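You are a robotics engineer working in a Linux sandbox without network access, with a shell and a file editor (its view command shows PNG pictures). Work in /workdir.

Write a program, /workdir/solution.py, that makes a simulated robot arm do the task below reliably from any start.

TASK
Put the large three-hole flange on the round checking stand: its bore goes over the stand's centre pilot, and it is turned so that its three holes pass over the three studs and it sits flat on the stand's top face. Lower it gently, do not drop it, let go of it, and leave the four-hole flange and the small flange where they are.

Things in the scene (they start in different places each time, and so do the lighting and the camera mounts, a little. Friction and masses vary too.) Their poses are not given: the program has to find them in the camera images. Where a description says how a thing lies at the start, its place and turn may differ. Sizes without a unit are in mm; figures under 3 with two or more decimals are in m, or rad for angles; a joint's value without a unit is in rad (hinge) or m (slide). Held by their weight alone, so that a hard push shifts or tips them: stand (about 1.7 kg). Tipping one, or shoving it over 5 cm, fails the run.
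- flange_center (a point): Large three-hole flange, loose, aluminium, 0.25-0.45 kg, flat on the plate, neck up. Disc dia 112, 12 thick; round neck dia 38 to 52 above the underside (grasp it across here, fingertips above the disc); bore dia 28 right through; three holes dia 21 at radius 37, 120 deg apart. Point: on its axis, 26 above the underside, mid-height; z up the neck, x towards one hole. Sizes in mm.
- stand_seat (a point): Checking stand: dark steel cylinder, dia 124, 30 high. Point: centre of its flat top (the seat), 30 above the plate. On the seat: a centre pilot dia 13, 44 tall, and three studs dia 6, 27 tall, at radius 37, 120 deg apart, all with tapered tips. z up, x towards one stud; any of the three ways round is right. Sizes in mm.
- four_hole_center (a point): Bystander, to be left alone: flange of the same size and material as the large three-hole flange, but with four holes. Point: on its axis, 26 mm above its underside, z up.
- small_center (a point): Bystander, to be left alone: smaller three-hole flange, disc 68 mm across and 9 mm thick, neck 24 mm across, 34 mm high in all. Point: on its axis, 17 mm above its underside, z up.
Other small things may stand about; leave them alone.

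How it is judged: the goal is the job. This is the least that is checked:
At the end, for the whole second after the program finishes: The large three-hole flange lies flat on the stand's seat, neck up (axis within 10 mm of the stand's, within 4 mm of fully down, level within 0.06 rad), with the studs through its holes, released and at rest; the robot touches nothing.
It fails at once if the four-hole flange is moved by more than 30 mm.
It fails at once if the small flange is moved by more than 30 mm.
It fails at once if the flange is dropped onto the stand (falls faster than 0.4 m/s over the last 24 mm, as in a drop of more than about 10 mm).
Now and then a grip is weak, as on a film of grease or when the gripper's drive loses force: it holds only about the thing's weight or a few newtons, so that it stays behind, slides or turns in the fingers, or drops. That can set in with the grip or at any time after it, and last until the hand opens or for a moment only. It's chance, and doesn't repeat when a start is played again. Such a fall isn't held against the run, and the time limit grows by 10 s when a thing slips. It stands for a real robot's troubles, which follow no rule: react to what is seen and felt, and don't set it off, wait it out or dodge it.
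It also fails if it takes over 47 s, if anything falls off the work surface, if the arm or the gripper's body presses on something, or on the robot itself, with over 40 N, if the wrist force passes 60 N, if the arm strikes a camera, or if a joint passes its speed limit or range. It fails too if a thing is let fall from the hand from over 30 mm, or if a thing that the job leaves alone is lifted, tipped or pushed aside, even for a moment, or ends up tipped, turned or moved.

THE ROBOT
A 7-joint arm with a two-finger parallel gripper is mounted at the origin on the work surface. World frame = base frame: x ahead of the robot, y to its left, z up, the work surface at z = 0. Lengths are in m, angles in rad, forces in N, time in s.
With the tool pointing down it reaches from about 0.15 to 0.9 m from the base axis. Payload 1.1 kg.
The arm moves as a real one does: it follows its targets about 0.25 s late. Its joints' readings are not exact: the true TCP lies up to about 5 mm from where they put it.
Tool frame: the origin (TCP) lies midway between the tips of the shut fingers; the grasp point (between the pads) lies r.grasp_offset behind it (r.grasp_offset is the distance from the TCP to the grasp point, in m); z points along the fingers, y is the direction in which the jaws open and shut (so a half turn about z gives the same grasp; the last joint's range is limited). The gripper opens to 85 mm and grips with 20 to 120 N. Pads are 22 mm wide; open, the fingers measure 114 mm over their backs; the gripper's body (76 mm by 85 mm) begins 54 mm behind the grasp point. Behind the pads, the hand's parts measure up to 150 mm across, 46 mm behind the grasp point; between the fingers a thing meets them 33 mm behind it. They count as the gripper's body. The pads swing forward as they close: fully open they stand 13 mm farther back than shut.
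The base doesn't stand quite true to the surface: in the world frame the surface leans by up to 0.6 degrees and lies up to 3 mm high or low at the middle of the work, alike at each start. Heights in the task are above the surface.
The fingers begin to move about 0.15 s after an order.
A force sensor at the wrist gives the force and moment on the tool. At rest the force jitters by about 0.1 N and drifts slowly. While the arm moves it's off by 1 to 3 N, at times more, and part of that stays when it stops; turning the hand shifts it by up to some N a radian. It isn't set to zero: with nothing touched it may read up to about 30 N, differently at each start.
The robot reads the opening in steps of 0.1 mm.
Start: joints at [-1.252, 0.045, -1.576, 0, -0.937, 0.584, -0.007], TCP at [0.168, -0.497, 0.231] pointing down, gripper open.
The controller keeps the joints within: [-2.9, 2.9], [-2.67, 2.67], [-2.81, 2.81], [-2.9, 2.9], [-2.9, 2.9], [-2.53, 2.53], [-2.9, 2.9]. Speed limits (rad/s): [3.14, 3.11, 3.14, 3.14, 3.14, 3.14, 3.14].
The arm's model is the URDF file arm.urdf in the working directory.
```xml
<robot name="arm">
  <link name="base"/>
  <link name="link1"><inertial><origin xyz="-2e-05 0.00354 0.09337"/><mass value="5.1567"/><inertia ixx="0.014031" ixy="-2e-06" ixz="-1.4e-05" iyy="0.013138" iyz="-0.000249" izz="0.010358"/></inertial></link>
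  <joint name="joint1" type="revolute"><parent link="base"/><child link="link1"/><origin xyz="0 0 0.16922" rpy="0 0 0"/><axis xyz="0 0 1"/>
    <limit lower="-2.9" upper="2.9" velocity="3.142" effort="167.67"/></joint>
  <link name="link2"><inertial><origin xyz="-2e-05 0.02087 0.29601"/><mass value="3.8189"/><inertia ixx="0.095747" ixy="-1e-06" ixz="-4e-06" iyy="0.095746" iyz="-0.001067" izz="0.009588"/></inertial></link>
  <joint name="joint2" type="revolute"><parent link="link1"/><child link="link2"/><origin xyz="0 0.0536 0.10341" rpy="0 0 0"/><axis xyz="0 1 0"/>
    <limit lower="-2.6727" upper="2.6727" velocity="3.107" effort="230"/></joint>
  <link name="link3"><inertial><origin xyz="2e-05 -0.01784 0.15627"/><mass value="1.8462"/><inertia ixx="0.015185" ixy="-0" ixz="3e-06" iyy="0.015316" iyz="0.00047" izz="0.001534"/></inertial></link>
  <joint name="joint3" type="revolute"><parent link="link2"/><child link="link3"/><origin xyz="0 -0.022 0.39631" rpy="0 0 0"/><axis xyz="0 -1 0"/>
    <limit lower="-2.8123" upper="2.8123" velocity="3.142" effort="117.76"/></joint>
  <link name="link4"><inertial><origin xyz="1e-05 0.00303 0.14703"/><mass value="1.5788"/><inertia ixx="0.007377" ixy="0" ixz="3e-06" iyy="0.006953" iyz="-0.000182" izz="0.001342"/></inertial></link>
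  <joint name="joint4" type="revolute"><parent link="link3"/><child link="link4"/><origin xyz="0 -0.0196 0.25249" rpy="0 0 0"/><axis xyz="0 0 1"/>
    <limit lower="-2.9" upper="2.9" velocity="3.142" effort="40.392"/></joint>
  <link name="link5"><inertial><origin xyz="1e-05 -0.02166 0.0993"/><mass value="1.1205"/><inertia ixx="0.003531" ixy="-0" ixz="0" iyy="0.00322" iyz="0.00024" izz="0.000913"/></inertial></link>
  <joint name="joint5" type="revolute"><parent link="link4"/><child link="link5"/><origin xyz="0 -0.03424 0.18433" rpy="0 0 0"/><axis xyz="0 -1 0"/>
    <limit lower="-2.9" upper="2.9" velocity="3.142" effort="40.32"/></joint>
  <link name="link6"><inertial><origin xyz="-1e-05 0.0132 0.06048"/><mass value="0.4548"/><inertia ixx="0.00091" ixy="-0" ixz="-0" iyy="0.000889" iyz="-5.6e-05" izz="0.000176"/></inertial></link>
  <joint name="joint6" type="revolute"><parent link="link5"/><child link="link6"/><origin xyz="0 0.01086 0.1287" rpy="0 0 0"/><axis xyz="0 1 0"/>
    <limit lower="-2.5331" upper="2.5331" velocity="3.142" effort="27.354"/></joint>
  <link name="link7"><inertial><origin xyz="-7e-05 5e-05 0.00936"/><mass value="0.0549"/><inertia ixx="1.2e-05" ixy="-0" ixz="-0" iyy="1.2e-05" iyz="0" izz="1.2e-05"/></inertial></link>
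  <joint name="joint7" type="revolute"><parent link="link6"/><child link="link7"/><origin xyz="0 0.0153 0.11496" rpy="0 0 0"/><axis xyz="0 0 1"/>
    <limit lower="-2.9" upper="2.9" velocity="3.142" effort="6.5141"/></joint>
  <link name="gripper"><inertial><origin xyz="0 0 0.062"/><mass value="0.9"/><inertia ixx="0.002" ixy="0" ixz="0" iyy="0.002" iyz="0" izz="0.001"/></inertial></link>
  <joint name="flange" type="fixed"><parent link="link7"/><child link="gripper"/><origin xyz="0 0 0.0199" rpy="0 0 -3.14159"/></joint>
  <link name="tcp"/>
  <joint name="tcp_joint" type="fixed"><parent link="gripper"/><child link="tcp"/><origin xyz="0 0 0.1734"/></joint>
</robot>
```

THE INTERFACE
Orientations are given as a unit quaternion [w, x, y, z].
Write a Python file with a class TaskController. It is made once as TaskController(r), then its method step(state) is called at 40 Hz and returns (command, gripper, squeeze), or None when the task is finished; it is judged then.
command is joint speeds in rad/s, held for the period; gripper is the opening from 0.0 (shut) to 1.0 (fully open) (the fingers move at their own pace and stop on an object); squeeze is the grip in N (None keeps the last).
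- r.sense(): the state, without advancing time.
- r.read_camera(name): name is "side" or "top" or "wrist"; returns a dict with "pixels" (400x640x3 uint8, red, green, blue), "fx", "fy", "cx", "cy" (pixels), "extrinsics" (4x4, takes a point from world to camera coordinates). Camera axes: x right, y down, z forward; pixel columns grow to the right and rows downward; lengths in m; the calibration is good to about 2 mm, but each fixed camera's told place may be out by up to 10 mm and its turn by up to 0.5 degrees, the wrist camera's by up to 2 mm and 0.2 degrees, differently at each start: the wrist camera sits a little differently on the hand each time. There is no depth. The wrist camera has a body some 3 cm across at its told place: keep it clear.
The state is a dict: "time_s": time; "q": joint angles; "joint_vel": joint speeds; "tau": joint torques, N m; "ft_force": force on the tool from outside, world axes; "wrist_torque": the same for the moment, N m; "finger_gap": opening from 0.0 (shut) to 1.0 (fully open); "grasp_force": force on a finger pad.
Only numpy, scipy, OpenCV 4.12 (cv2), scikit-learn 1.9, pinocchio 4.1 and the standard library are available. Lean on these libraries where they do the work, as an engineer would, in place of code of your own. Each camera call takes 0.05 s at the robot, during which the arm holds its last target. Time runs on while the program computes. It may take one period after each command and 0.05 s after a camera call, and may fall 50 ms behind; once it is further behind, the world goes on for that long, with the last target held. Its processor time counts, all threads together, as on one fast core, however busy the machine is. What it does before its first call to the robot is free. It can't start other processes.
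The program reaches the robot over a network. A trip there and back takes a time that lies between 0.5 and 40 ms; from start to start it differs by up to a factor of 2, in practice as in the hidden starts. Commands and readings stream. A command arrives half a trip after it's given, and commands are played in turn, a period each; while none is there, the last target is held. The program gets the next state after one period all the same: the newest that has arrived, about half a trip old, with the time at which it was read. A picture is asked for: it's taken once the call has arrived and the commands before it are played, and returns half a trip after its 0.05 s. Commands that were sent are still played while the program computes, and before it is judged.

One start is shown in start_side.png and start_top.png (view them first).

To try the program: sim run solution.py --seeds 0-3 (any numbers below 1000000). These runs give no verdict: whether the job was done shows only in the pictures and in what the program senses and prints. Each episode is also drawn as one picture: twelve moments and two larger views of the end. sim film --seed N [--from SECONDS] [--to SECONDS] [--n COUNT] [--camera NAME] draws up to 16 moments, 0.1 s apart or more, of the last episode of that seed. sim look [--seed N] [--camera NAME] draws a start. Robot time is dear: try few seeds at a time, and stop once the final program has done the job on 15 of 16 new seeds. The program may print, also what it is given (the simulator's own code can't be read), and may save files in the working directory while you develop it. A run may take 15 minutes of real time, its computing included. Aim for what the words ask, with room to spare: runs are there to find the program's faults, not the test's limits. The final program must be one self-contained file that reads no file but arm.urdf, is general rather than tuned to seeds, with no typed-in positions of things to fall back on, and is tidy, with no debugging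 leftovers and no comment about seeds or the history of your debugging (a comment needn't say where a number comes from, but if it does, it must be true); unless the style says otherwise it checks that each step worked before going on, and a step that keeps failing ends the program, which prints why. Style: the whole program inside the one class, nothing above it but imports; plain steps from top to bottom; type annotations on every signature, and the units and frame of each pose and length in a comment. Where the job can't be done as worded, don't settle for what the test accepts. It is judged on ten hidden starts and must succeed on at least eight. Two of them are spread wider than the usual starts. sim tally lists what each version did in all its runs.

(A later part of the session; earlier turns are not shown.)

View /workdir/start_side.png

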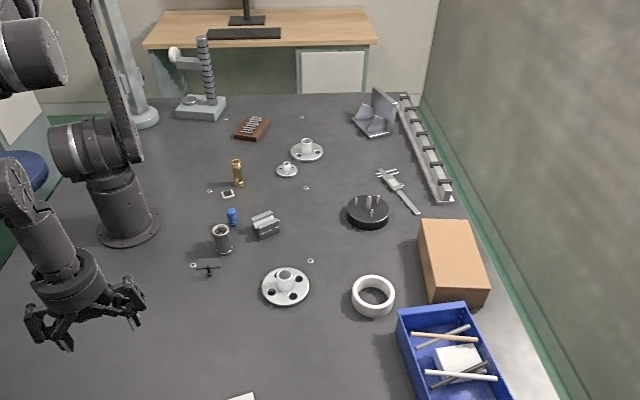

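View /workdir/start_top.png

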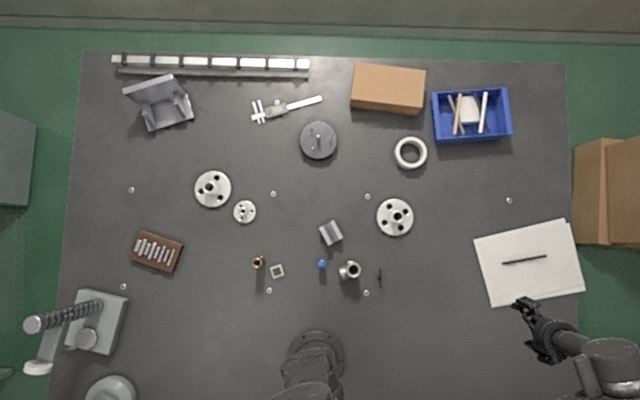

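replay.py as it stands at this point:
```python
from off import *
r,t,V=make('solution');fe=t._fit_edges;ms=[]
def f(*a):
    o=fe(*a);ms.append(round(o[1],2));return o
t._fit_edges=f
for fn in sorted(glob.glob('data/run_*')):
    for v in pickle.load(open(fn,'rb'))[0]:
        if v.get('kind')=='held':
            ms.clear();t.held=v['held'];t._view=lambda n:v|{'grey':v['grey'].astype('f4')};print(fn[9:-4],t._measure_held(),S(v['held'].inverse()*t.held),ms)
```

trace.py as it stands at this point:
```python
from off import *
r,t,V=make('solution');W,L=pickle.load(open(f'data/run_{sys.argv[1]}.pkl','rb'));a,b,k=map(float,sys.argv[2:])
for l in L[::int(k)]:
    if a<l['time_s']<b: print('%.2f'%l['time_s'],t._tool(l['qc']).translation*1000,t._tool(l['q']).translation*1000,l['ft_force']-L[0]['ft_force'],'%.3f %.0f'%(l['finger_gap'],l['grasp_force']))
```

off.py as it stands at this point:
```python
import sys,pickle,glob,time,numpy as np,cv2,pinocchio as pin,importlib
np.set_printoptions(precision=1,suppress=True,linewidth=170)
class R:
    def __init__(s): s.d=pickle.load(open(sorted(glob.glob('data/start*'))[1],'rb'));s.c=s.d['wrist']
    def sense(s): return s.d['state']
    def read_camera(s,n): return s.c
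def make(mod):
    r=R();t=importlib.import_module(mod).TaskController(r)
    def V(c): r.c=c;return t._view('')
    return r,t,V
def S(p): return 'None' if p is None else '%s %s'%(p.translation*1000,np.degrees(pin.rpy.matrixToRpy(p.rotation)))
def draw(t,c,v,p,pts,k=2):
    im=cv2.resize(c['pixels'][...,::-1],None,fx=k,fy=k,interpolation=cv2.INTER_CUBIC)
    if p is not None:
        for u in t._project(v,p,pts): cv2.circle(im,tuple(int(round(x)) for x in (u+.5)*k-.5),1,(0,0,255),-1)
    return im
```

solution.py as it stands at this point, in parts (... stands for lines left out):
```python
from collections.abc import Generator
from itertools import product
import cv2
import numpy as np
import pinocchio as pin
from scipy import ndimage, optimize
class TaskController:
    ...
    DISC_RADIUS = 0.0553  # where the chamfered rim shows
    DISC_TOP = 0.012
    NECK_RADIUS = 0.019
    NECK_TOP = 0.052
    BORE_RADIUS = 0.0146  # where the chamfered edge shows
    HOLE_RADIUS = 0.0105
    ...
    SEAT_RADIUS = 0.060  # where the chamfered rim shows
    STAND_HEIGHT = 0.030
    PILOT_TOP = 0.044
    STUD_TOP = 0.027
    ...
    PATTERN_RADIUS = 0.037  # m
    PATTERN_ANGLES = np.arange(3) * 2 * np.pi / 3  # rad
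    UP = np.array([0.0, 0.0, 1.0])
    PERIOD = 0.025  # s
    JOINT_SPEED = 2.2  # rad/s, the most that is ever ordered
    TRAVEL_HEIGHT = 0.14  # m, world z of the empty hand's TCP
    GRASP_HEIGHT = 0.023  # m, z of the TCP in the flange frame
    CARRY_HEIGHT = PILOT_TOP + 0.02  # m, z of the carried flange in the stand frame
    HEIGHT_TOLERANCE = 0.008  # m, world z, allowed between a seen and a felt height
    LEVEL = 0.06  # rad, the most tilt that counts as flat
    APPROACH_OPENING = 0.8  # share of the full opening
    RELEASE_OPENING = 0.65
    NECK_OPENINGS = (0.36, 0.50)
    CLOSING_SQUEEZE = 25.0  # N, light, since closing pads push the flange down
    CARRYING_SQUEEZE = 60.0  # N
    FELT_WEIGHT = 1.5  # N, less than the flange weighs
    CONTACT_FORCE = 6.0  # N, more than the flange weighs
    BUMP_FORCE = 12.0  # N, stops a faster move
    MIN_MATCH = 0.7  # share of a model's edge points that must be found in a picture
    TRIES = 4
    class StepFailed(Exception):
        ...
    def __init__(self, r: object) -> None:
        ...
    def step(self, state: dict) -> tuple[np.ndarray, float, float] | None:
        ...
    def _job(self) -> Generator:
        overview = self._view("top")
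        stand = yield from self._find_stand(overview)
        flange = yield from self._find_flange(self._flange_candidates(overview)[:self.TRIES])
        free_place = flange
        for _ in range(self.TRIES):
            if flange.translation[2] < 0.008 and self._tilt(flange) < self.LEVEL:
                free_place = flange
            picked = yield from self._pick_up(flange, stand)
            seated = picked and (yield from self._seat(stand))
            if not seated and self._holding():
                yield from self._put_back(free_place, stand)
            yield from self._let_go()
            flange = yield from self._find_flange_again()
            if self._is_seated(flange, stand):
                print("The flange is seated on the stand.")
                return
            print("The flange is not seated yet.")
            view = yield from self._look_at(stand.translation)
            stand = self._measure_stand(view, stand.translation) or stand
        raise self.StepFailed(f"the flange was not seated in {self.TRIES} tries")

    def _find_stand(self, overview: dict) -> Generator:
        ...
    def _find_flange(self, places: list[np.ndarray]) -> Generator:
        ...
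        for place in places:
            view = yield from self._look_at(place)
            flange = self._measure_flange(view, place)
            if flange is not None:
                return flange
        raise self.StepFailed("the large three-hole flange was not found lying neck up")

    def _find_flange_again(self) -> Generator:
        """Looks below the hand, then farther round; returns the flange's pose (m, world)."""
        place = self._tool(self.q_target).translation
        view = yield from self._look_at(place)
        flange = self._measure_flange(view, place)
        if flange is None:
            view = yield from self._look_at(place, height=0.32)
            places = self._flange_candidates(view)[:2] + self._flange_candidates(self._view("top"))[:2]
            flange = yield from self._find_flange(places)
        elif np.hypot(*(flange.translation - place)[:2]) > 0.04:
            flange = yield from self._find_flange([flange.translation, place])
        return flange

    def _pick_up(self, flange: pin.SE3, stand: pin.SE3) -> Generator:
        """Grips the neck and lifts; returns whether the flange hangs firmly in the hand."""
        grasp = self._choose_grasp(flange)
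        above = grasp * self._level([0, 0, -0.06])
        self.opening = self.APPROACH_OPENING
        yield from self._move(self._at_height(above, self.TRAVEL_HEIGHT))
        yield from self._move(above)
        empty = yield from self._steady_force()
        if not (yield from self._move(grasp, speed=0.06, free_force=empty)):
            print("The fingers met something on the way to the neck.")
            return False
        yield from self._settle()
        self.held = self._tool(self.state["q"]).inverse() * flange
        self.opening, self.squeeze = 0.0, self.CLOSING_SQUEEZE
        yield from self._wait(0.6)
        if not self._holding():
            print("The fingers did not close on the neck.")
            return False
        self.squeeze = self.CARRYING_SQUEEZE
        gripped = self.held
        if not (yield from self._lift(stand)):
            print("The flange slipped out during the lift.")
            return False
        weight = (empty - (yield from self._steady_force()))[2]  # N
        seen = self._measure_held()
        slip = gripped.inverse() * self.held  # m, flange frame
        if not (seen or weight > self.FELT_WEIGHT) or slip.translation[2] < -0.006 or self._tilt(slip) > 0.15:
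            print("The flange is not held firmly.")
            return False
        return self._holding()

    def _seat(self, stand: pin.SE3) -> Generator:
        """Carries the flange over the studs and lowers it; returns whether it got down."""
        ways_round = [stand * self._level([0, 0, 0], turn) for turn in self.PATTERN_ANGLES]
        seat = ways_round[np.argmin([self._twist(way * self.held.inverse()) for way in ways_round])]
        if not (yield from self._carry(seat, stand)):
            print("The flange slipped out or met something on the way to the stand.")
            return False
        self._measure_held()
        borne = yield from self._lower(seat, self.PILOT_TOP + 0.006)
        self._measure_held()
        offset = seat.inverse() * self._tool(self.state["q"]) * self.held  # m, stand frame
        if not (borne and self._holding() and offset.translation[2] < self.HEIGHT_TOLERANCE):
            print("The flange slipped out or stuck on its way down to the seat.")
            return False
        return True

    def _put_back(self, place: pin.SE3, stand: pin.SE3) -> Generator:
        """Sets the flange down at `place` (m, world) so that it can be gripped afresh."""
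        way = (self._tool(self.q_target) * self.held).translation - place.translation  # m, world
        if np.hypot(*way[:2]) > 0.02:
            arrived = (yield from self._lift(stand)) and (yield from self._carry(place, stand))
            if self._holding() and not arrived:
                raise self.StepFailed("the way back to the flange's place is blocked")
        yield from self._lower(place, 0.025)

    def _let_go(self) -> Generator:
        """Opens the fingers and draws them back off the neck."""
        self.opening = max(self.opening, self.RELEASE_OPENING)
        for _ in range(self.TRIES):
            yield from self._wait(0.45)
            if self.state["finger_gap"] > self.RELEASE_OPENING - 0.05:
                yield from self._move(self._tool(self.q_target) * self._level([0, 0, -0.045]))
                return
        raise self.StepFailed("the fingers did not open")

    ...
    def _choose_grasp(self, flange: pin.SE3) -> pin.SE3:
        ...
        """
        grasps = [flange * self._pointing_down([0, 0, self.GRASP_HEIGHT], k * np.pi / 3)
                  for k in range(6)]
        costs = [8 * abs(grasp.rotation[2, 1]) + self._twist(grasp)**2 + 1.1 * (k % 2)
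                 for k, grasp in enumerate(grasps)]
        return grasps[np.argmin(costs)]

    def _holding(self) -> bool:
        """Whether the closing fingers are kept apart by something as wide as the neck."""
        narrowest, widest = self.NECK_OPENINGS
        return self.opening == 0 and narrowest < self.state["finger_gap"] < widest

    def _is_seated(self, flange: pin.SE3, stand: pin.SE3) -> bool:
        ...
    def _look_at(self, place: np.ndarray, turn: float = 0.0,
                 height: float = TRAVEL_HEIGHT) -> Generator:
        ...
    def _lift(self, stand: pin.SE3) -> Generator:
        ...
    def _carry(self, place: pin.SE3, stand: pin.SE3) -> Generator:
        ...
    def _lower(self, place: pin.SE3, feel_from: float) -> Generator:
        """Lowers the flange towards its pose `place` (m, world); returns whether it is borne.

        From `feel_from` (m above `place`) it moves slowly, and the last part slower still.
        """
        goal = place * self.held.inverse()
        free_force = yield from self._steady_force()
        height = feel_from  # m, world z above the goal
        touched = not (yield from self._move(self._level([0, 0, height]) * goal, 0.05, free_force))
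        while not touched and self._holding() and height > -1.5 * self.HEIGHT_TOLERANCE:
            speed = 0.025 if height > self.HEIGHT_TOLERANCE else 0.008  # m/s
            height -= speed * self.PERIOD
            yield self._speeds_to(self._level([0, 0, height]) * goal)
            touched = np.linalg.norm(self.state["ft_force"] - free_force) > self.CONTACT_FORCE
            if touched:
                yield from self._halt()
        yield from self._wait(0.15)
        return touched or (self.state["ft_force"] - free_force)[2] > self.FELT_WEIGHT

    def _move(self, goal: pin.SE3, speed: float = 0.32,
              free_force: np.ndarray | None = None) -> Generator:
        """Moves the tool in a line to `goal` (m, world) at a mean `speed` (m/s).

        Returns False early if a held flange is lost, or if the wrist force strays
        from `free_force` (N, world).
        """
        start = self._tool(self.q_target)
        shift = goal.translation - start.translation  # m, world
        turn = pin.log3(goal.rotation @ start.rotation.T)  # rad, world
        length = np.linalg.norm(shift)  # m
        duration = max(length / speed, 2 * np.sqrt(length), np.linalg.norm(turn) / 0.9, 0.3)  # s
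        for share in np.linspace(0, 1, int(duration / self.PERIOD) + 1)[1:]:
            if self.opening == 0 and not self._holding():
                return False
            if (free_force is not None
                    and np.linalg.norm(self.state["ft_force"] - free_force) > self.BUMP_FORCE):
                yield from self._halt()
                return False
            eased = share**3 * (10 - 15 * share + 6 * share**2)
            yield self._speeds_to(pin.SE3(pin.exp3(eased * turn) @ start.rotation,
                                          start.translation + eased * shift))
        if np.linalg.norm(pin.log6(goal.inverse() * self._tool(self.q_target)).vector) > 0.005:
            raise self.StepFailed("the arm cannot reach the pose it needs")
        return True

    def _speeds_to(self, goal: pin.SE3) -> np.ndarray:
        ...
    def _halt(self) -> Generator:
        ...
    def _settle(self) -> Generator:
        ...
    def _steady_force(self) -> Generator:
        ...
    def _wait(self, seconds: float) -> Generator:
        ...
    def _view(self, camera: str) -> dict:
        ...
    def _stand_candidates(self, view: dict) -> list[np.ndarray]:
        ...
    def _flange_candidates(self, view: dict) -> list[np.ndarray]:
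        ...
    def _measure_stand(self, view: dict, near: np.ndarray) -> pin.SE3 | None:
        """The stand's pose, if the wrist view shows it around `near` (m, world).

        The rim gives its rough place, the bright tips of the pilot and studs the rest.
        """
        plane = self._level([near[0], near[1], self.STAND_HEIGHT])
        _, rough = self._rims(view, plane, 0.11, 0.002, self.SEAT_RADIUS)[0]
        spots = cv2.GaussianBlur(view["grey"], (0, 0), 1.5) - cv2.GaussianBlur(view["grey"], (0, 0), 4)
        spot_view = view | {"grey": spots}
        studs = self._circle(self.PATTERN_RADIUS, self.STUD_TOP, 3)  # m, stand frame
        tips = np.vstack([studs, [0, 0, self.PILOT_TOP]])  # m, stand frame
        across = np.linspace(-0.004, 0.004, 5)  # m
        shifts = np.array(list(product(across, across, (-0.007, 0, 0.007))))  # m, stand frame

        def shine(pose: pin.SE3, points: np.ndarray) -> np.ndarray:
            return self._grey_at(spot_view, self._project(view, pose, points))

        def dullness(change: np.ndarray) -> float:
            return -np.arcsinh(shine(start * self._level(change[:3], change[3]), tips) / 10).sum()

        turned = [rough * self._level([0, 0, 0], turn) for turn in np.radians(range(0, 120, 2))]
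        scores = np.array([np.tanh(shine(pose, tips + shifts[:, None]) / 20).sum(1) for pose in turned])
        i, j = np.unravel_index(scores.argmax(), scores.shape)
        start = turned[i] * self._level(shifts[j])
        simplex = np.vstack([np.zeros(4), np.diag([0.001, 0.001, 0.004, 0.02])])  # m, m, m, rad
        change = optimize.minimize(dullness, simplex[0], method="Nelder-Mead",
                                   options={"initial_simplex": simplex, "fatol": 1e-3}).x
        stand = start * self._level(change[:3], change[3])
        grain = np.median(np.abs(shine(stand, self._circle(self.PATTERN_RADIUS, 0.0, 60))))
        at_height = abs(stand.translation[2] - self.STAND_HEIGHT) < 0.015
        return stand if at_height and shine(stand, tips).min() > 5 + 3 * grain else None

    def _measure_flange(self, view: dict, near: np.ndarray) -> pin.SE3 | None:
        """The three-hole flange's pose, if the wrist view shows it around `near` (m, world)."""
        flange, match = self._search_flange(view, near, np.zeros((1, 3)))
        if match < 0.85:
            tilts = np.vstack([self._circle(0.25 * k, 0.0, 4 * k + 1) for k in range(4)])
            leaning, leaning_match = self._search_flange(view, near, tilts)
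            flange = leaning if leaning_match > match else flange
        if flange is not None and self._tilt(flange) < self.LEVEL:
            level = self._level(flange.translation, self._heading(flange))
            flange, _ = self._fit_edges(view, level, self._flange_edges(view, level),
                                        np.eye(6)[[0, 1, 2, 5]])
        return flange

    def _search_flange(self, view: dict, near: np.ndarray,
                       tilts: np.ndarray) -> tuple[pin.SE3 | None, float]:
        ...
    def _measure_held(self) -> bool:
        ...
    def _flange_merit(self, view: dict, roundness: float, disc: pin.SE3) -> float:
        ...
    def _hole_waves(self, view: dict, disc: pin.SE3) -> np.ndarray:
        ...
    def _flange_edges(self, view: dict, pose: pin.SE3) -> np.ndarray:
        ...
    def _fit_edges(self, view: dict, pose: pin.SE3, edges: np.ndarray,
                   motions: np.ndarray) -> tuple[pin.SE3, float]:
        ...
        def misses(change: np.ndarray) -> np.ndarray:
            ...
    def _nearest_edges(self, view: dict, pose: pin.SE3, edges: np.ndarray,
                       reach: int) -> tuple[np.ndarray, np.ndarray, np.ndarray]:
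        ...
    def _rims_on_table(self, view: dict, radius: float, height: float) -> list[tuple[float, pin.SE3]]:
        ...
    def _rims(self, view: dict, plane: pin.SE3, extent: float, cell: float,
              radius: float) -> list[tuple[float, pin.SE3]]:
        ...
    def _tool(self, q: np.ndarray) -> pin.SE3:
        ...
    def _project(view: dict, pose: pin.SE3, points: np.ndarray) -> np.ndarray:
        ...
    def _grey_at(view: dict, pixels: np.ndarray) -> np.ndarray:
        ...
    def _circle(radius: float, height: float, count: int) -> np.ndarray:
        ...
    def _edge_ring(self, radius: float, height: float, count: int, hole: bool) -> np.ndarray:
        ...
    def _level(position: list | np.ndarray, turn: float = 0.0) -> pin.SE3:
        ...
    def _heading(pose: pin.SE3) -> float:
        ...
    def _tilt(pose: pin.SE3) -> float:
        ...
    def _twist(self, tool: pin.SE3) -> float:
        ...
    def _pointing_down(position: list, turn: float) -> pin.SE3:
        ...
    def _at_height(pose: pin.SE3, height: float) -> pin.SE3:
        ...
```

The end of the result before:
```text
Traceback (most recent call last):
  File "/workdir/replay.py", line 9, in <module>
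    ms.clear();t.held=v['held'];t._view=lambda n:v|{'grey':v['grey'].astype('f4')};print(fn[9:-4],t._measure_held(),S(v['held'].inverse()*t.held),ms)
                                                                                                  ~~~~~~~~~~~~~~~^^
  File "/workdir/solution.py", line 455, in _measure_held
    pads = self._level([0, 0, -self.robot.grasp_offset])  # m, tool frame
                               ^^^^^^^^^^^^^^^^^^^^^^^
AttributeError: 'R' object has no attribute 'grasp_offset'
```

```bash
cd /workdir; sed -i 's/^class R:/class R:\n    grasp_offset=.0187/' off.py; python replay.py && cat solution.py devtail.py > dev.py && sim run dev.py --seeds 12,20,25,32,44,47
```

```text
5271276746326 True [0.  0.5 0. ] [ 0.   0.  -0.9] [0.87]
5271276746326 True [-0.  0.  0.] [-0.  -0.   0.5] [0.76, 0.76, 0.76, 0.76, 0.74, 0.33, 0.77, 0.77, 0.8]
5271276746326 True [-0. -0. -0.] [ 0.   0.  -0.3] [0.8, 0.76, 0.57, 0.75, 0.8, 0.57, 0.77, 0.79, 0.59]
5271372060165 True [ 0.  -1.1  0. ] [ 0.   0.  -1.2] [0.91]
5271372060165 True [ 0.  -0.8  0. ] [-0.  -0.   1.1] [0.87]
5271372060165 True [-0.  -0.2  0. ] [ 0.   0.  -0.3] [0.96]
5271495726653 True [-0.  -0.9  0. ] [ 0.   0.  -1.1] [0.96]
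5271495726653 True [ 0.  -0.2  0. ] [ 0.  -0.   0.5] [0.82, 0.84, 0.72, 0.82, 0.8, 0.79, 0.84, 0.85]
5271495726653 True [ 0.  0. -0.] [ 0.   0.  -0.4] [0.91]
5271619379071 True [-0.9 -0.5 -0. ] [ 0.   0.  -0.5] [0.94]
5271619379071 True [-0.2 -0.1 -0. ] [0. 0. 0.] [0.86]
5271619379071 True [0. 0. 0.] [ 0.   0.  -0.2] [0.84, 0.84, 0.62, 0.79, 0.72, 0.64, 0.81, 0.79, 0.62]
seed 12: ran (16.83 s)
  peaks (forces smoothed over 0.04 s; joint_speed as a share of its limit): {'wrist_N': 21.26, 'joint_speed': 0.41}
  printed:
    id 6107748967527
    2.9 stand [662.2  94.4  29.1] [ 0.  -0.   3.3] 
    4.2 flange [510.6  96.1   2.1] [ 0.  -0.  23.3] 0.91 0.91 0.91 0.94
    8.7 held True [-1.5  1.1 24.6] [-180.    -0.2   -0.3] gap 0.418 F 60 | 0.80 0.78 0.78 0.80 0.83 0.51 0.78 0.85
    10.2 held True [-1.5  1.4 24.6] [-180.    -0.2   -1.1] gap 0.418 F 60 | 0.84 0.84 0.84 0.87
    13.4 held True [-1.5  1.1 24.6] [-180.    -0.2   -0.8] gap 0.418 F 61 | 0.76 0.77 0.76 0.71 0.83 0.57 0.78 0.78 0.56
    15.5 flange [663.9  94.9  31.9] [ 0.  -0.   2.4] 0.96 0.94 0.95 0.93
    15.5 seated True [1.7 0.4 2.8] [ 0.   0.  -0.9] 
    The flange is seated on the stand.
seed 20: ran (17.51 s)
  peaks (forces smoothed over 0.04 s; joint_speed as a share of its limit): {'wrist_N': 20.17, 'joint_speed': 0.46}
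  printed:
    id 6107606678396
    2.4 stand [485.7  40.7  29.4] [ 0.  -0.   7.1] 
    3.9 flange [ 523.9 -199.8    2.2] [ 0.  -0.  56.5] 0.98 0.98 0.98 1.00
    8.8 held True [-0.6  1.5 24.9] [-179.9   -0.  -120.6] gap 0.419 F 60 | 0.78 0.81 0.86
    10.6 held True [-0.6  1.1 24.9] [-179.9   -0.  -120.9] gap 0.419 F 60 | 0.78 0.78 0.56 0.79 0.76 0.47 0.77 0.85
    14.1 held True [-0.6  0.8 24.9] [-179.9   -0.  -119.7] gap 0.419 F 61 | 0.81 0.80 0.78 0.80 0.75 0.67 0.75 0.85
    16.2 flange [486.6  40.9  30.9] [ 0.  -0.   6.3] 0.99 0.99 0.99 0.97
    16.2 seated True [0.9 0.1 1.5] [ 0.   0.  -0.8] 
    The flange is seated on the stand.
seed 25: ran (18.21 s)
  peaks (forces smoothed over 0.04 s; joint_speed as a share of its limit): {'wrist_N': 19.37, 'joint_speed': 0.62}
  printed:
    id 6107583902949
    2.1 stand [ 562.9 -174.2   30. ] [ 0.  -0.  71.7] 
    3.7 flange [ 326.4 -359.7    2.7] [ 0.  -0.  10.1] 0.93 0.94 0.93 0.95
    8.9 held True [-0.7 -0.1 24.5] [-179.8   -0.1   -1.3] gap 0.419 F 60 | 0.87
    10.9 held True [-0.7 -0.6 24.5] [-179.8   -0.1   -0.8] gap 0.419 F 60 | 0.89
    14.4 held True [-0.7 -0.7 24.5] [-179.8   -0.1   -0.3] gap 0.419 F 61 | 0.84 0.87
    16.9 flange [ 564.2 -174.5   31.4] [  0.    0.  -48.8] 0.97 0.96 0.96 0.93
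    16.9 seated True [ 0.1 -1.3  1.4] [   0.     0.  -120.5] 
    The flange is seated on the stand.
seed 32: ran (18.83 s)
  peaks (forces smoothed over 0.04 s; joint_speed as a share of its limit): {'wrist_N': 21.56, 'joint_speed': 0.47}
  printed:
    id 6107592953146
    2.5 stand [506.3  55.8  29.4] [ 0. -0. 55.] 
    3.9 flange [ 497.1 -135.     2.8] [  0.    0.  -55.2] 0.91 0.91 0.91 0.93
    8.8 held True [-0.8  0.2 24.7] [179.9  -0.1   0.4] gap 0.419 F 60 | 0.76 0.78 0.70 0.68 0.81 0.43 0.72 0.80 0.67
    11.4 held True [-0.8  0.1 24.7] [179.9  -0.1   0. ] gap 0.419 F 60 | 0.94
    14.8 held True [-0.8  0.2 24.7] [179.9  -0.1   0.2] gap 0.419 F 61 | 0.89
    17.5 flange [508.4  53.9  31.1] [ 0. -0. 55.] 0.97 0.97 0.97 0.97
    17.5 seated True [-0.4 -2.7  1.7] [ 0.  0. -0.] 
    The flange is seated on the stand.
seed 44: ran (19.11 s)
  peaks (forces smoothed over 0.04 s; joint_speed as a share of its limit): {'wrist_N': 16.82, 'joint_speed': 0.47}
  printed:
    id 6131729198339
    2.2 stand [ 555.7 -133.3   30. ] [ 0.  -0.  47.7] 
    4.2 flange [573.  401.4  -1.3] [ 0.  -0.  21.6] 0.96 0.97 0.97 0.96
    8.5 held True [-0.5 -1.  25.7] [180.   -0.    0.6] gap 0.418 F 60 | 0.89
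    11.3 held True [-0.5 -0.4 25.7] [180.   -0.   -0.8] gap 0.418 F 60 | 0.76 0.76 0.39 0.72 0.74 0.45 0.77 0.77 0.49
    14.9 held True [-0.5 -0.1 25.7] [180.   -0.   -0.3] gap 0.418 F 61 | 0.84 0.84 0.53 0.88
    17.8 flange [ 557.4 -133.    32.8] [ 0.  -0.  46.9] 0.91 0.92 0.92 0.90
    17.8 seated True [ 1.4 -1.   2.8] [ 0.   0.  -0.8] 
    The flange is seated on the stand.
seed 47: ran (18.43 s)
  peaks (forces smoothed over 0.04 s; joint_speed as a share of its limit): {'wrist_N': 17.45, 'joint_speed': 0.46}
  printed:
    id 6133710564417
    2.6 stand [590.8  52.8  27.4] [ 0.  -0.  96.8] 
    4.1 flange [588.5 301.4  -4.1] [  0.    0.  -32.3] 0.97 0.96 0.96 0.94
    9.3 held True [-0.3 -0.4 25.1] [179.9  -0.    1.1] gap 0.422 F 60 | 0.89
    10.9 held True [-0.3 -0.3 25.1] [179.9  -0.    0.7] gap 0.422 F 60 | 0.91
    14.7 held True [-0.3 -0.1 25.1] [179.9  -0.    0.8] gap 0.422 F 61 | 0.89
    17.1 flange [592.3  52.3  28.4] [  0.    0.  -22.6] 0.91 0.91 0.91 0.88
    17.1 seated True [-0.7 -1.4  1. ] [   0.     0.  -119.4] 
    The flange is seated on the stand.
seed 12 drawn, picture: /workdir/pics/film_21_12.png
seed 20 drawn, picture: /workdir/pics/film_21_20.png
seed 25 drawn, picture: /workdir/pics/film_21_25.png
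seed 32 drawn, picture: /workdir/pics/film_21_32.png
seed 44 drawn, picture: /workdir/pics/film_21_44.png
seed 47 drawn, picture: /workdir/pics/film_21_47.png
6 run
```

```bash
cd /workdir; sed -i 's/BORE_RADIUS = 0.0146.*/BORE_RADIUS = 0.0142  # where the chamfered edge shows/' solution.py
cat > inject.py <<'E'

Dev=TaskController
class TaskController(Dev):
    t0=None;stand=None
    def _find_stand(s,o):
        s.stand=yield from super()._find_stand(o)
        return s.stand*s._level([0,0,0],.6) if MODE=='yaw' else s.stand
    def step(s,st):
        o=super().step(st)
        if o is None or MODE=='yaw': return o
        p=s._tool(st['q']).translation
        if s.t0 is None and s._holding():
            if (p[2]>.032 if MODE=='lift' else np.hypot(*(p-s.stand.translation)[:2])<MODE): s.t0=st['time_s'];s.P('INJECT',p*1000)
        if s.t0 is not None and st['time_s']<s.t0+.3 and o[1]==0: return o[0],.49,o[2]
        return o
E
inj(){ (cat solution.py devtail.py; echo "MODE=$1"; cat inject.py) > inj.py; sim run inj.py --seeds $2 | cut -c1-170; }
inj "'lift'" 100; inj 0.085 101; inj 0.03 102; inj "'yaw'" 103
```

```text
seed 100: ran (27.39 s)
  peaks (forces smoothed over 0.04 s; joint_speed as a share of its limit): {'wrist_N': 18.06, 'joint_speed': 0.43}
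  printed:
    id 6173973211005
    2.4 stand [617.7 -67.6  29.5] [ 0.  -0.  74.3] 
    4.0 flange [ 556.4 -373.4    3.1] [ 0. -0. 48.] 0.99 0.99 0.99 1.00
    7.9 INJECT [ 554.4 -372.    34. ] 
    8.7 held False [-0.5  0.4 25.3] [-179.9   -0.  -120. ] gap 0.005 F 0 | 0.30 0.41 0.30 0.36 0.41 0.37 0.33 0.31 0.27
    The flange is not held firmly.
    11.3 flange [ 560.  -380.     3.5] [ 0.  -0.  47.7] 1.00 1.00 1.00 1.00
    11.3 seated False [-316.4  -29.   -26. ] [  0.    0.  -26.6] 
    The flange is not seated yet.
    12.9 stand [617.6 -67.4  29.2] [ 0.  -0.  74.3] 
    18.1 held True [-0.5  1.4 25.3] [-179.9   -0.  -120.8] gap 0.419 F 60 | 0.84 0.84 0.72 0.87
    20.0 held True [-0.5  1.  25.3] [-179.9   -0.  -120.8] gap 0.419 F 60 | 0.75 0.73 0.84 0.79 0.75 0.79 0.73 0.77 0.70
    23.5 held True [-0.5  0.8 25.3] [-179.9   -0.  -119.7] gap 0.419 F 61 | 0.84 0.84 0.76 0.84 0.83 0.62 0.79 0.84 0.57
    26.0 flange [618.9 -67.4  30.9] [  0.    0.  -46.5] 0.98 0.98 0.98 0.98
    26.0 seated True [ 0.4 -1.2  1.7] [   0.     0.  -120.8] 
    The flange is seated on the stand.
seed 100 drawn, picture: /workdir/pics/film_22_100.png
1 run
seed 101: ran (14.41 s)
  peaks (forces smoothed over 0.04 s; joint_speed as a share of its limit): {'wrist_N': 18.96, 'joint_speed': 0.46}
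  printed:
    id 6212035270139
    2.5 stand [667.  -56.4  30.6] [ 0.  -0.  31.4] 
    4.0 flange [615.8 229.    0.4] [ 0.   0.  -7.3] 0.99 1.00 0.99 1.00
    8.6 held True [-0.6  1.3 25.1] [180.   -0.1   0.4] gap 0.419 F 60 | 0.80 0.78 0.82 0.92
    9.8 INJECT [655.7  19.5 124.6] 
    The flange slipped out or met something on the way to the stand.
    13.1 flange [665.1 -55.6  30.7] [ 0.  -0.  34.5] 0.97 0.97 0.97 0.96
    13.1 seated True [-1.2  1.7  0.2] [ 0.  -0.   3.1] 
    The flange is seated on the stand.
seed 101 drawn, picture: /workdir/pics/film_23_101.png
1 run
seed 102: ran (14.48 s)
  peaks (forces smoothed over 0.04 s; joint_speed as a share of its limit): {'wrist_N': 19.34, 'joint_speed': 0.46}
  printed:
    id 6233977277373
    2.4 stand [469.7  22.   27. ] [ 0. -0. 46.] 
    3.9 flange [ 451.4 -195.2   -1.5] [  0.    0.  -40.6] 1.00 1.00 1.00 1.00
    8.3 held True [-1.3  0.9 24.5] [179.9  -0.2  -1.1] gap 0.420 F 60 | 0.78 0.77 0.56 0.76 0.81 0.53 0.78 0.77 0.62
    10.0 INJECT [468.9  -4.5 118.9] 
    The flange slipped out or met something on the way to the stand.
    13.1 flange [470.   20.6  27.8] [ 0.  -0.  44.8] 0.99 0.99 0.99 1.00
    13.1 seated True [-0.7 -1.2  0.8] [ 0.   0.  -1.1] 
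    The flange is seated on the stand.
seed 102 drawn, picture: /workdir/pics/film_24_102.png
1 run
seed 103: ran (41.85 s)
  peaks (forces smoothed over 0.04 s; joint_speed as a share of its limit): {'wrist_N': 20.04, 'joint_speed': 0.47}
  printed:
    id 6254414632231
    2.5 stand [ 679.6 -124.7   29. ] [ 0.  -0.   8.6] 
    4.4 flange [413.7 287.7  -1.3] [  0.    0.  -30.7] 0.99 0.99 0.99 0.99
    9.6 held True [-0.9  0.7 24.5] [179.8  -0.1 120.6] gap 0.419 F 60 | 0.85 0.85 0.72 0.84 0.89
    12.3 held True [-0.9  0.6 24.5] [179.8  -0.1 120.3] gap 0.419 F 60 | 0.77 0.80 0.63 0.76 0.83 0.55 0.73 0.72 0.52
    14.0 held True [-0.9  1.2 24.5] [179.8  -0.1 119.5] gap 0.419 F 62 | 0.70 0.70 0.78 0.73 0.76 0.73 0.75 0.70 0.79
    The flange slipped out or stuck on its way down to the seat.
    23.9 flange [414.8 288.4  -1.5] [  0.    0.  -31.2] 0.99 0.99 0.99 0.99
    23.9 seated False [ 88.3 482.7 -30.5] [  0.    0.  -74.2] 
    The flange is not seated yet.
    25.9 stand [ 679.9 -124.7   30.1] [ 0.  -0.   8.4] 
    31.9 held True [-0.5  0.8 24.7] [179.9  -0.  120.1] gap 0.419 F 60 | 0.82 0.86
    34.6 held True [-0.5  1.8 24.7] [179.9  -0.1 118.8] gap 0.419 F 60 | 0.81 0.80 0.81 0.80 0.77 0.76 0.78 0.75 0.73
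    38.3 held True [-0.5  1.7 24.7] [179.9  -0.1 119.2] gap 0.419 F 61 | 0.73 0.72 0.78 0.76 0.79 0.57 0.77 0.70 0.64
    40.5 flange [ 681.9 -125.1   32. ] [ 0.  -0.   7.5] 0.99 0.99 0.99 0.99
    40.5 seated True [ 1.9 -0.7  1.9] [ 0.   0.  -0.9] 
    The flange is seated on the stand.
seed 103 drawn, picture: /workdir/pics/film_25_103.png
1 run
```

```bash
cd /workdir; inj(){ (cat solution.py devtail.py; echo "MODE=$1"; cat inject.py) > inj.py; sim run inj.py --seeds $2 | cut -c1-190; }
inj 0.135 101; inj 0.175 101; inj 0.21 101
```

```text
seed 101: ran (29.02 s)
  peaks (forces smoothed over 0.04 s; joint_speed as a share of its limit): {'wrist_N': 18.96, 'joint_speed': 0.46}
  printed:
    id 6314905912398
    2.5 stand [667.  -56.4  30.6] [ 0.  -0.  31.4] 
    4.0 flange [615.8 229.    0.4] [ 0.   0.  -7.3] 0.99 1.00 0.99 1.00
    8.6 held True [-0.6  0.9 25.1] [180.   -0.1  -0.1] gap 0.419 F 60 | 0.80 0.82 0.87
    9.7 INJECT [646.6  73.  123.8] 
    The flange slipped out or met something on the way to the stand.
    13.0 flange [665.4  78.8   0.4] [ 0.  -0.  33.3] 0.94 0.94 0.59 0.96
    14.2 flange [664.   79.7   0.7] [ 0.  -0.  33.4] 1.00 1.00 0.99 0.99
    14.2 seated False [ 68.4 117.8 -29.9] [ 0. -0.  2.] 
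    The flange is not seated yet.
    15.4 stand [667.2 -57.6  31.1] [ 0.  -0.  32.2] 
    20.2 held True [-0.6  0.8 25.1] [-180.    -0.1   -0.2] gap 0.419 F 60 | 0.90
    21.4 held True [-0.6  0.5 25.1] [-180.    -0.1   -0.2] gap 0.419 F 60 | 0.90
    25.2 held True [-0.6  0.6 25.1] [-180.    -0.1   -0.1] gap 0.419 F 61 | 0.89
    27.7 flange [669.1 -58.7  31.8] [ 0.  -0.  31.9] 0.97 0.97 0.97 0.97
    27.7 seated True [ 1.1 -1.9  0.6] [ 0.   0.  -0.2] 
    The flange is seated on the stand.
seed 101 drawn, picture: /workdir/pics/film_26_101.png
1 run
seed 101: ran (37.54 s)
  peaks (forces smoothed over 0.04 s; joint_speed as a share of its limit): {'wrist_N': 18.96, 'joint_speed': 0.46}
  printed:
    id 6352290972757
    2.5 stand [667.  -56.4  30.6] [ 0.  -0.  31.4] 
    4.0 flange [615.8 229.    0.4] [ 0.   0.  -7.3] 0.99 1.00 0.99 1.00
    8.6 held True [-0.6  1.3 25.1] [180.   -0.1   0.4] gap 0.419 F 60 | 0.80 0.78 0.82 0.92
    9.6 INJECT [640.8 111.6 123.7] 
    The flange slipped out or met something on the way to the stand.
    13.1 flange [629.1  74.3   0. ] [ 0.  -0.  44.1] 0.85 0.57 0.88 0.85
    14.2 flange [627.8  74.7   0.7] [ 0.  -0.  44.3] 1.00 1.00 1.00 1.00
    14.2 seated False [ 35.  132.3 -29.9] [ 0.  -0.  12.9] 
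    The flange is not seated yet.
    15.4 stand [667.2 -58.3  29.6] [ 0.  -0.  31.4] 
    The flange slipped out during the lift.
    22.3 flange [622.9  78.    0.7] [  0.    0.  -57.7] 1.00 1.00 1.00 1.00
    22.3 seated False [ 33.3 139.4 -28.8] [  0.    0.  -89.1] 
    The flange is not seated yet.
    23.5 stand [667.1 -58.1  29.8] [ 0.  -0.  31.8] 
    28.8 held True [-0.4  0.4 24.9] [179.9  -0.  120.2] gap 0.419 F 60 | 0.84 0.85 0.67 0.85
    30.1 held True [-0.4  0.3 24.9] [179.9  -0.  119.9] gap 0.419 F 60 | 0.82 0.84 0.54 0.82 0.87
    33.7 held True [-0.4  0.6 24.9] [179.9  -0.  119.9] gap 0.419 F 61 | 0.89
    36.2 flange [669.6 -59.1  31.8] [ 0.  -0.  31.8] 0.98 0.98 0.97 0.97
    36.2 seated True [ 1.6 -2.2  2.1] [ 0.  0. -0.] 
    The flange is seated on the stand.
seed 101 drawn, picture: /workdir/pics/film_27_101.png
1 run
seed 101: ran (29.03 s, 0.39 s of it while the program computed)
  peaks (forces smoothed over 0.04 s; joint_speed as a share of its limit): {'wrist_N': 18.96, 'joint_speed': 0.46}
  printed:
    id 6412321926505
    2.5 stand [667.  -56.4  30.6] [ 0.  -0.  31.4] 
    4.0 flange [615.8 229.    0.4] [ 0.   0.  -7.3] 0.99 1.00 0.99 1.00
    8.6 held True [-0.6  1.3 25.1] [180.   -0.1   0.4] gap 0.419 F 60 | 0.80 0.78 0.82 0.92
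    9.5 INJECT [633.8 148.  123.6] 
    The flange slipped out or met something on the way to the stand.
    13.1 flange [648.   50.8  15.3] [-16.1   0.8  20.2] 0.70 0.53 0.19 0.70 0.38 0.53 0.46 0.50 0.74 0.34 0.50 0.49 0.28
    14.5 flange [646.9  50.8  16.9] [-16.6   2.   21.1] 0.91 0.91 0.91
    14.5 seated False [ 38.8 102.  -13.6] [-16.6   2.  -10.4] 
    The flange is not seated yet.
    15.6 stand [667.1 -56.7  30.3] [ 0.  -0.  31.6] 
    20.2 held True [-0.7  1.5 25.1] [-180.    -0.1   -0.2] gap 0.419 F 60 | 0.85 0.85 0.61 0.87
    21.6 held True [-0.7  0.5 25.1] [-180.    -0.1   -0.2] gap 0.419 F 60 | 0.86
    25.2 held True [-0.7  0.6 25.1] [-180.    -0.1    0.3] gap 0.419 F 61 | 0.91
    27.7 flange [669.  -57.7  31.9] [ 0.  -0.  31.3] 0.97 0.97 0.98 0.97
    27.7 seated True [ 1.1 -1.9  1.5] [ 0.   0.  -0.4] 
    The flange is seated on the stand.
seed 101 drawn, picture: /workdir/pics/film_28_101.png
1 run
```

```bash
cd /workdir; python trace.py 6352290972757 18.3 20.5 2; sim film --seed 101 --from 9.5 --to 21 --n 16 --camera side
```

View /workdir/pics/film_28_101.png

```text
18.31 [627.8  74.7  23.7] [628.   74.7  30.2] [ 0.1 -0.7 -0.1] 0.800 0
18.36 [627.8  74.7  23.7] [628.1  74.7  28.3] [-0.1 -0.7 -0.1] 0.800 0
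18.41 [627.8  74.7  23.7] [628.2  74.7  27. ] [-0.2 -0.6  0. ] 0.800 0
18.46 [627.8  74.7  23.7] [628.3  74.7  26.2] [-0.2 -0.6  0.1] 0.800 0
18.51 [627.8  74.7  23.7] [628.4  74.7  25.7] [-0.2 -0.7 -0. ] 0.800 0
18.56 [627.8  74.7  23.7] [628.6  74.7  25.4] [-0.1 -0.9 -0.1] 0.800 0
18.61 [627.8  74.7  23.7] [628.7  74.7  25.2] [-0.2 -0.8 -0.1] 0.800 0
18.66 [627.8  74.7  23.7] [628.7  74.8  25.1] [-0.3 -0.7  0.1] 0.800 0
18.71 [627.8  74.7  23.7] [628.7  74.8  24.9] [-0.3 -0.6 -0.1] 0.772 0
18.76 [627.8  74.7  23.7] [628.7  74.9  24.9] [-0.2 -0.7  0. ] 0.690 0
18.81 [627.8  74.7  23.7] [628.6  74.9  24.7] [-0.3 -0.6  0.1] 0.604 0
18.86 [627.8  74.7  23.7] [628.6  74.9  24.6] [-0.3 -0.7 -0. ] 0.515 0
18.91 [627.8  74.7  23.7] [628.8  75.   24.7] [-2.3 -3.1 12.5] 0.432 27
18.96 [627.8  74.7  23.7] [628.9  75.1  24.7] [-1.4 -1.3  9. ] 0.432 26
19.01 [627.8  74.7  23.7] [628.9  75.1  24.8] [-1.4 -1.2  8.3] 0.432 26
19.06 [627.8  74.7  23.7] [628.9  75.1  24.7] [-1.4 -1.2  8.5] 0.432 26
19.11 [627.8  74.7  23.7] [628.9  75.1  24.6] [ 0.1 -1.  -0. ] 0.432 25
19.16 [627.8  74.7  23.8] [628.9  75.1  24.6] [-0.2 -1.3  1.6] 0.432 27
19.21 [627.8  74.7  24.7] [628.9  75.1  24.7] [-0.2 -1.2  1.5] 0.432 27
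19.26 [627.8  74.7  26.8] [628.9  75.1  24.6] [-0.3 -1.2  1.4] 0.432 27
19.31 [627.8  74.7  30.4] [628.9  75.1  24.6] [-0.7 -1.3  1.6] 0.432 27
19.36 [627.8  74.7  35.6] [628.9  75.1  24.6] [-1.2 -1.2  2.5] 0.432 27
19.41 [627.8  74.7  42.3] [629.   75.1  24.6] [-0.  -0.8  0.8] 0.432 27
19.46 [627.8  74.7  50.3] [628.5  75.1  24.7] [ 0.6 -0.7 -2.3] 0.430 27
19.51 [627.8  74.7  59.2] [627.4  74.9  25.9] [-0.2 -1.1 -2.6] 0.430 27
19.56 [627.8  74.7  68.7] [626.6  74.8  28.7] [ 0.4 -0.7 -2.4] 0.429 27
19.61 [627.8  74.7  78.3] [625.6  74.7  33.2] [-0.1 -0.2 -2.8] 0.427 27
19.66 [627.8  74.7  87.5] [624.8  74.7  39.7] [-0.9  0.2 -2.8] 0.422 27
19.71 [627.8  74.7  96. ] [625.2  74.7  47.9] [-1.1 -0.1 -1.9] 0.408 27
19.76 [627.8  74.7  99.9] [626.9  74.9  57.5] [-1.  -0.3 -0.1] 0.325 0
19.81 [627.8  74.7  99.9] [628.   75.   67.4] [-0.1 -0.6 -0.8] 0.230 0
19.86 [627.8  74.7  99.9] [628.8  75.1  76.9] [-0.5 -1.   0.4] 0.136 0
19.91 [627.8  74.7  99.9] [629.6  75.2  85. ] [ 0.4 -0.6  0.9] 0.042 0
19.96 [627.8  74.7  99.9] [630.   75.2  90.9] [-0.4 -0.9  0.7] 0.111 0
20.01 [627.8  74.7  99.9] [629.9  75.2  94.6] [ 0.5 -0.7  0.7] 0.198 0
20.06 [627.8  74.7  99.9] [629.4  75.2  96.7] [ 0.1 -0.5  0.3] 0.285 0
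20.11 [627.8  74.7  99.9] [628.9  75.1  97.7] [-0.1 -0.6  0.3] 0.373 0
20.16 [627.8  74.7  99.9] [628.4  75.1  98.3] [-0.2 -0.5  0.3] 0.460 0
20.21 [627.8  74.7  99.9] [628.1  75.   98.7] [-0.4 -0.5 -0. ] 0.547 0
20.26 [627.8  74.7  99.9] [628.   75.   98.9] [-0.4 -0.7  0.1] 0.633 0
20.31 [627.8  74.7  99.9] [628.   75.   99.2] [-0.4 -0.5  0.1] 0.649 0
20.36 [627.8  74.7  99.9] [628.   75.   99.5] [-0.1 -0.6  0.1] 0.650 0
20.41 [627.8  74.7  99.9] [628.   75.   99.7] [-0.3 -0.5 -0.1] 0.650 0
20.46 [627.8  74.7  99.9] [628.1  75.   99.9] [-0.2 -0.5 -0.2] 0.650 0
picture: /workdir/pics/part_0_101.png
```

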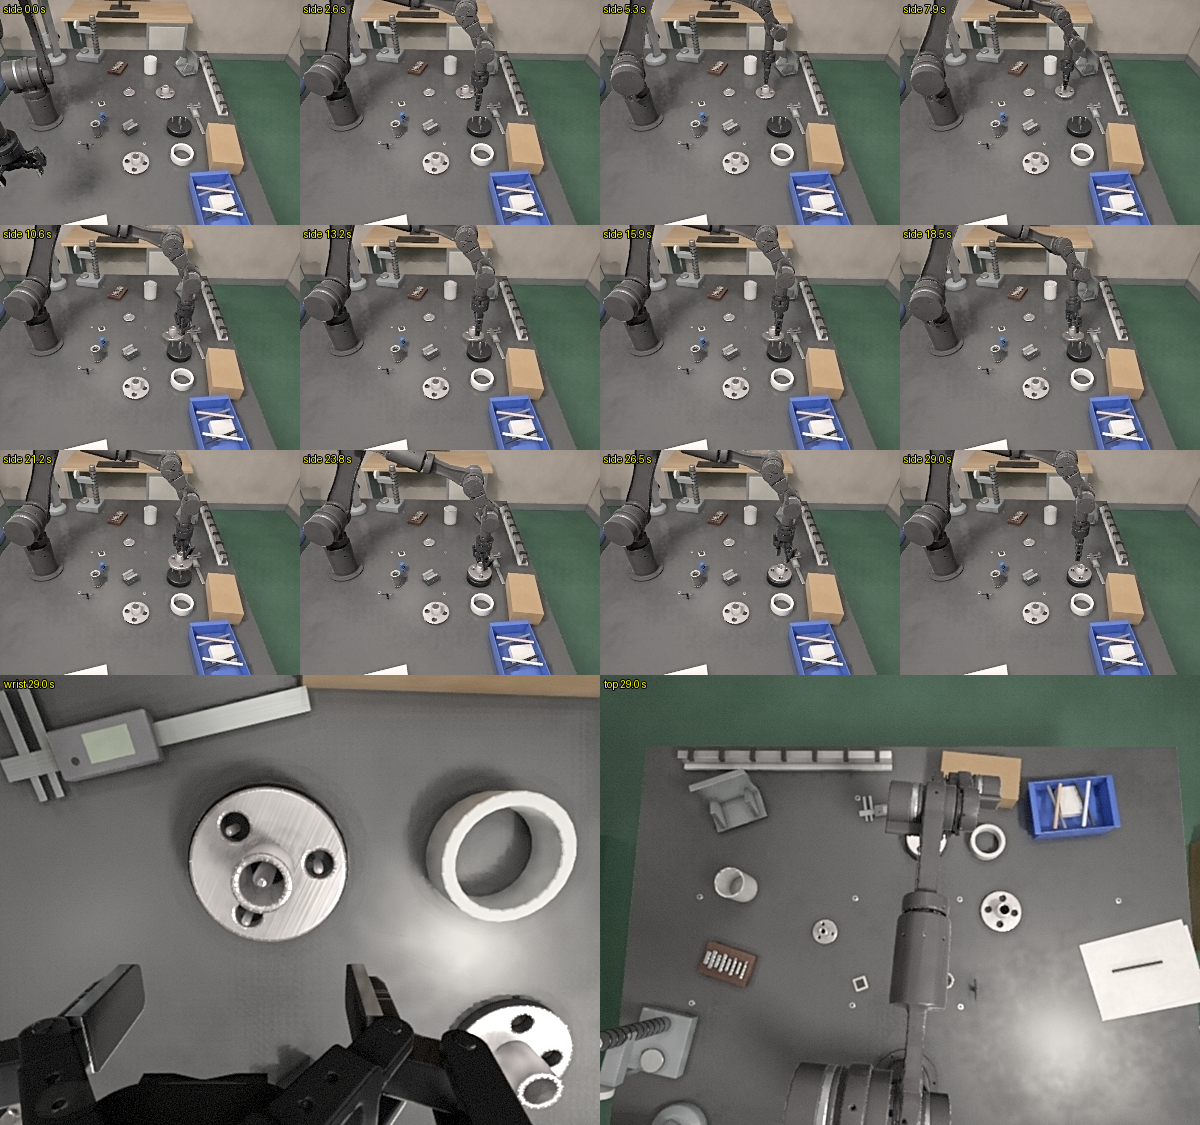

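```bash
cd /workdir; python - <<'E'
s=open('solution.py').read()
def rep(a,b):
    global s
    assert s.count(a)==1,a
    s=s.replace(a,b)
rep('''            yield from self._let_go()
            flange = yield from self._find_flange_again()
''','''            last_held_at = self._tool(self.state["q"]).translation  # m, world
            yield from self._let_go()
            flange = yield from self._find_flange_again(last_held_at)
''')
rep('''again(self) -> Generator:
        """Looks below the hand, then farther round; returns the flange's pose (m, world)."""
        place = self._tool(self.q_target).translation
''','''again(self, place: np.ndarray) -> Generator:
        """Looks at `place` (m, world), then farther round; returns the flange's pose (m, world)."""
''')
rep('''        ways_round = [stand * self._level([0, 0, 0], turn) for turn in self.PATTERN_ANGLES]
        seat = ways_round[np.argmin([self._twist(way * self.held.inverse()) for way in ways_round])]
''','''        seat = self._choose_way_round(stand)
''')
rep('''gripped afresh."""
''','''gripped afresh."""
        place = self._choose_way_round(place)
''')
rep('''    def _holding(''','''    def _choose_way_round(self, place: pin.SE3) -> pin.SE3:
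        """Of the three like flange poses at `place` (m, world), the one easiest on the wrist."""
        ways = [place * self._level([0, 0, 0], turn) for turn in self.PATTERN_ANGLES]
        return ways[np.argmin([self._twist(way * self.held.inverse()) for way in ways])]

    def _holding(''')
rep('''            if touched:
                yield from self._halt()
''','''        yield from self._halt()
''')
rep("        free_place = flange\n        for","        free_place = flange  # m, world: where the flange last lay flat on the table\n        for")
rep("above = grasp * self._level([0, 0, -0.06])","above = grasp * self._level([0, 0, -0.06])  # m, back along tool z")
rep("        gripped = self.held\n","        gripped = self.held  # m, tool frame\n")
rep("                yield from self._move(self._tool(self.q_target) * self._level([0, 0, -0.045]))","                back = self._level([0, 0, -0.045])  # m, tool frame\n                yield from self._move(self._tool(self.q_target) * back, speed=0.07)")
rep("The stand's pose, if the wrist view shows it around `near` (m, world).","The stand's pose, if the wrist view shows it around `near` (both m, world).")
rep("The three-hole flange's pose, if the wrist view shows it around `near` (m, world).","The flange's pose, if the wrist view shows it around `near` (both m, world).")
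open('solution.py','w').write(s)
E
cat > replay.py <<'E'
from off import *
r,t,V=make('solution');rng=np.random.default_rng(0);pads=t._level([0,0,-.0187]);E=[]
for fn in sorted(glob.glob('data/run_6*')):
    for v in pickle.load(open(fn,'rb'))[0]:
        if v.get('kind')=='held' and v['st']['finger_gap']>.3:
            sl,sw=rng.uniform(.005,.022),rng.uniform(-.25,.25)
            t.held=pads*pin.SE3(pin.rpy.rpyToMatrix(0,sw,0),np.array([0,0,sl])).inverse()*pads.inverse()*v['held'];t._view=lambda n:v|{'grey':v['grey'].astype('f4')}
            ok=t._measure_held();d=v['out'].inverse()*t.held;E.append([ok,np.hypot(*d.translation[:2])*1e3,abs(d.translation[2])*1e3,np.degrees(t._tilt(d))])
print(len(E));print(np.percentile(np.array(E),[0,50,90,100],axis=0))
E
python replay.py
cat >> inject.py <<'E'
    blind=1
    def _measure_flange(s,v,n):
        if s.t0 and s.blind: s.blind=0;return None
        return super()._measure_flange(v,n)
E
inj(){ (cat solution.py devtail.py; echo "MODE=$1"; cat inject.py) > inj.py; sim run inj.py --seeds $2 | cut -c1-190; }
inj 0.14 104,105
```

```text
41
[[ 1.   0.2  0.1  0. ]
 [ 1.   0.8  1.6  1.1]
 [ 1.   1.6  3.6  3.9]
 [ 1.   2.2 10.2 10.9]]
seed 104: ran (30.92 s, 0.4 s of it while the program computed)
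  peaks (forces smoothed over 0.04 s; joint_speed as a share of its limit): {'wrist_N': 21.82, 'joint_speed': 0.66}
  printed:
    id 6767232526397
    2.4 stand [583.  -39.9  31.2] [  0.   -0.  104.4] 
    3.8 flange [ 469.4 -215.2    1.5] [ 0.   0.  -3.9] 1.00 1.00 1.00 1.00
    8.3 held True [-1.2  0.1 24.7] [-179.9   -0.2   -0.9] gap 0.417 F 62 | 0.81 0.81 0.84 0.84 0.84 0.87
    9.0 INJECT [ 510.7 -154.7  123.9] 
    The flange slipped out or met something on the way to the stand.
    15.1 flange [552.  -68.6  43. ] [ 32.9 -15.2 -31.4] 0.35 0.29 0.20 0.89 0.81 0.35 0.35 0.37 0.23 0.26 0.35 0.87 0.30
    15.1 seated False [-20.1  37.1  11.8] [  32.9  -15.2 -135.7] 
    The flange is not seated yet.
    16.3 stand None 
    21.5 held True [-0.7 -0.8 23.9] [-179.9   -0.2   60.8] gap 0.420 F 60 | 0.69 0.72 0.60 0.88
    23.0 held True [-0.7  0.  23.9] [-179.9   -0.2   59.6] gap 0.420 F 60 | 0.72 0.73 0.41 0.72 0.71 0.43 0.70 0.73 0.22
    26.6 held True [-0.7  0.1 23.9] [-179.9   -0.2   59.5] gap 0.420 F 61 | 0.85
    29.6 flange [583.5 -41.8  31.2] [  0.    0.  -16.5] 0.97 0.97 0.97 0.99
    29.6 seated True [-1.9 -0.   0.1] [   0.     0.  -120.9] 
    The flange is seated on the stand.
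seed 105: ran (30.92 s)
  peaks (forces smoothed over 0.04 s; joint_speed as a share of its limit): {'wrist_N': 18.17, 'joint_speed': 0.44}
  printed:
    id 6767222035519
    2.6 stand [630.7 -23.1  28.1] [ 0.  -0.   1.6] 
    4.1 flange [649.  263.7  -2.5] [  0.   0. -26.] 1.00 1.00 1.00 1.00
    9.1 held True [-0.4  2.4 25.4] [179.9  -0.    0.2] gap 0.419 F 60 | 0.89
    10.1 INJECT [643.4 110.2 121.1] 
    The flange slipped out or met something on the way to the stand.
    16.0 flange [678.4 128.8  -1.7] [  0.    0.  -23.9] 1.00 1.00 1.00 1.00
    16.0 seated False [ 52.  150.5 -29.8] [  0.    0.  -25.5] 
    The flange is not seated yet.
    17.3 stand [630.7 -24.5  29.1] [ 0.  -0.   1.9] 
    22.1 held True [-0.6  2.4 25.1] [180.   -0.1   0.2] gap 0.419 F 60 | 0.89
    23.5 held True [-0.6  2.6 25.1] [180.   -0.1  -0.4] gap 0.419 F 60 | 0.84 0.81 0.78 0.84 0.88
    27.3 held True [-0.6  2.3 25.1] [180.   -0.1   0.5] gap 0.419 F 61 | 0.91
    29.6 flange [630.6 -24.9  29.4] [ 0.  -0.   1.6] 0.99 0.99 0.99 0.99
    29.6 seated True [-0.1 -0.3  0.3] [ 0.   0.  -0.3] 
    The flange is seated on the stand.
seed 104 drawn, picture: /workdir/pics/film_30_104.png
seed 105 drawn, picture: /workdir/pics/film_30_105.png
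2 run
```

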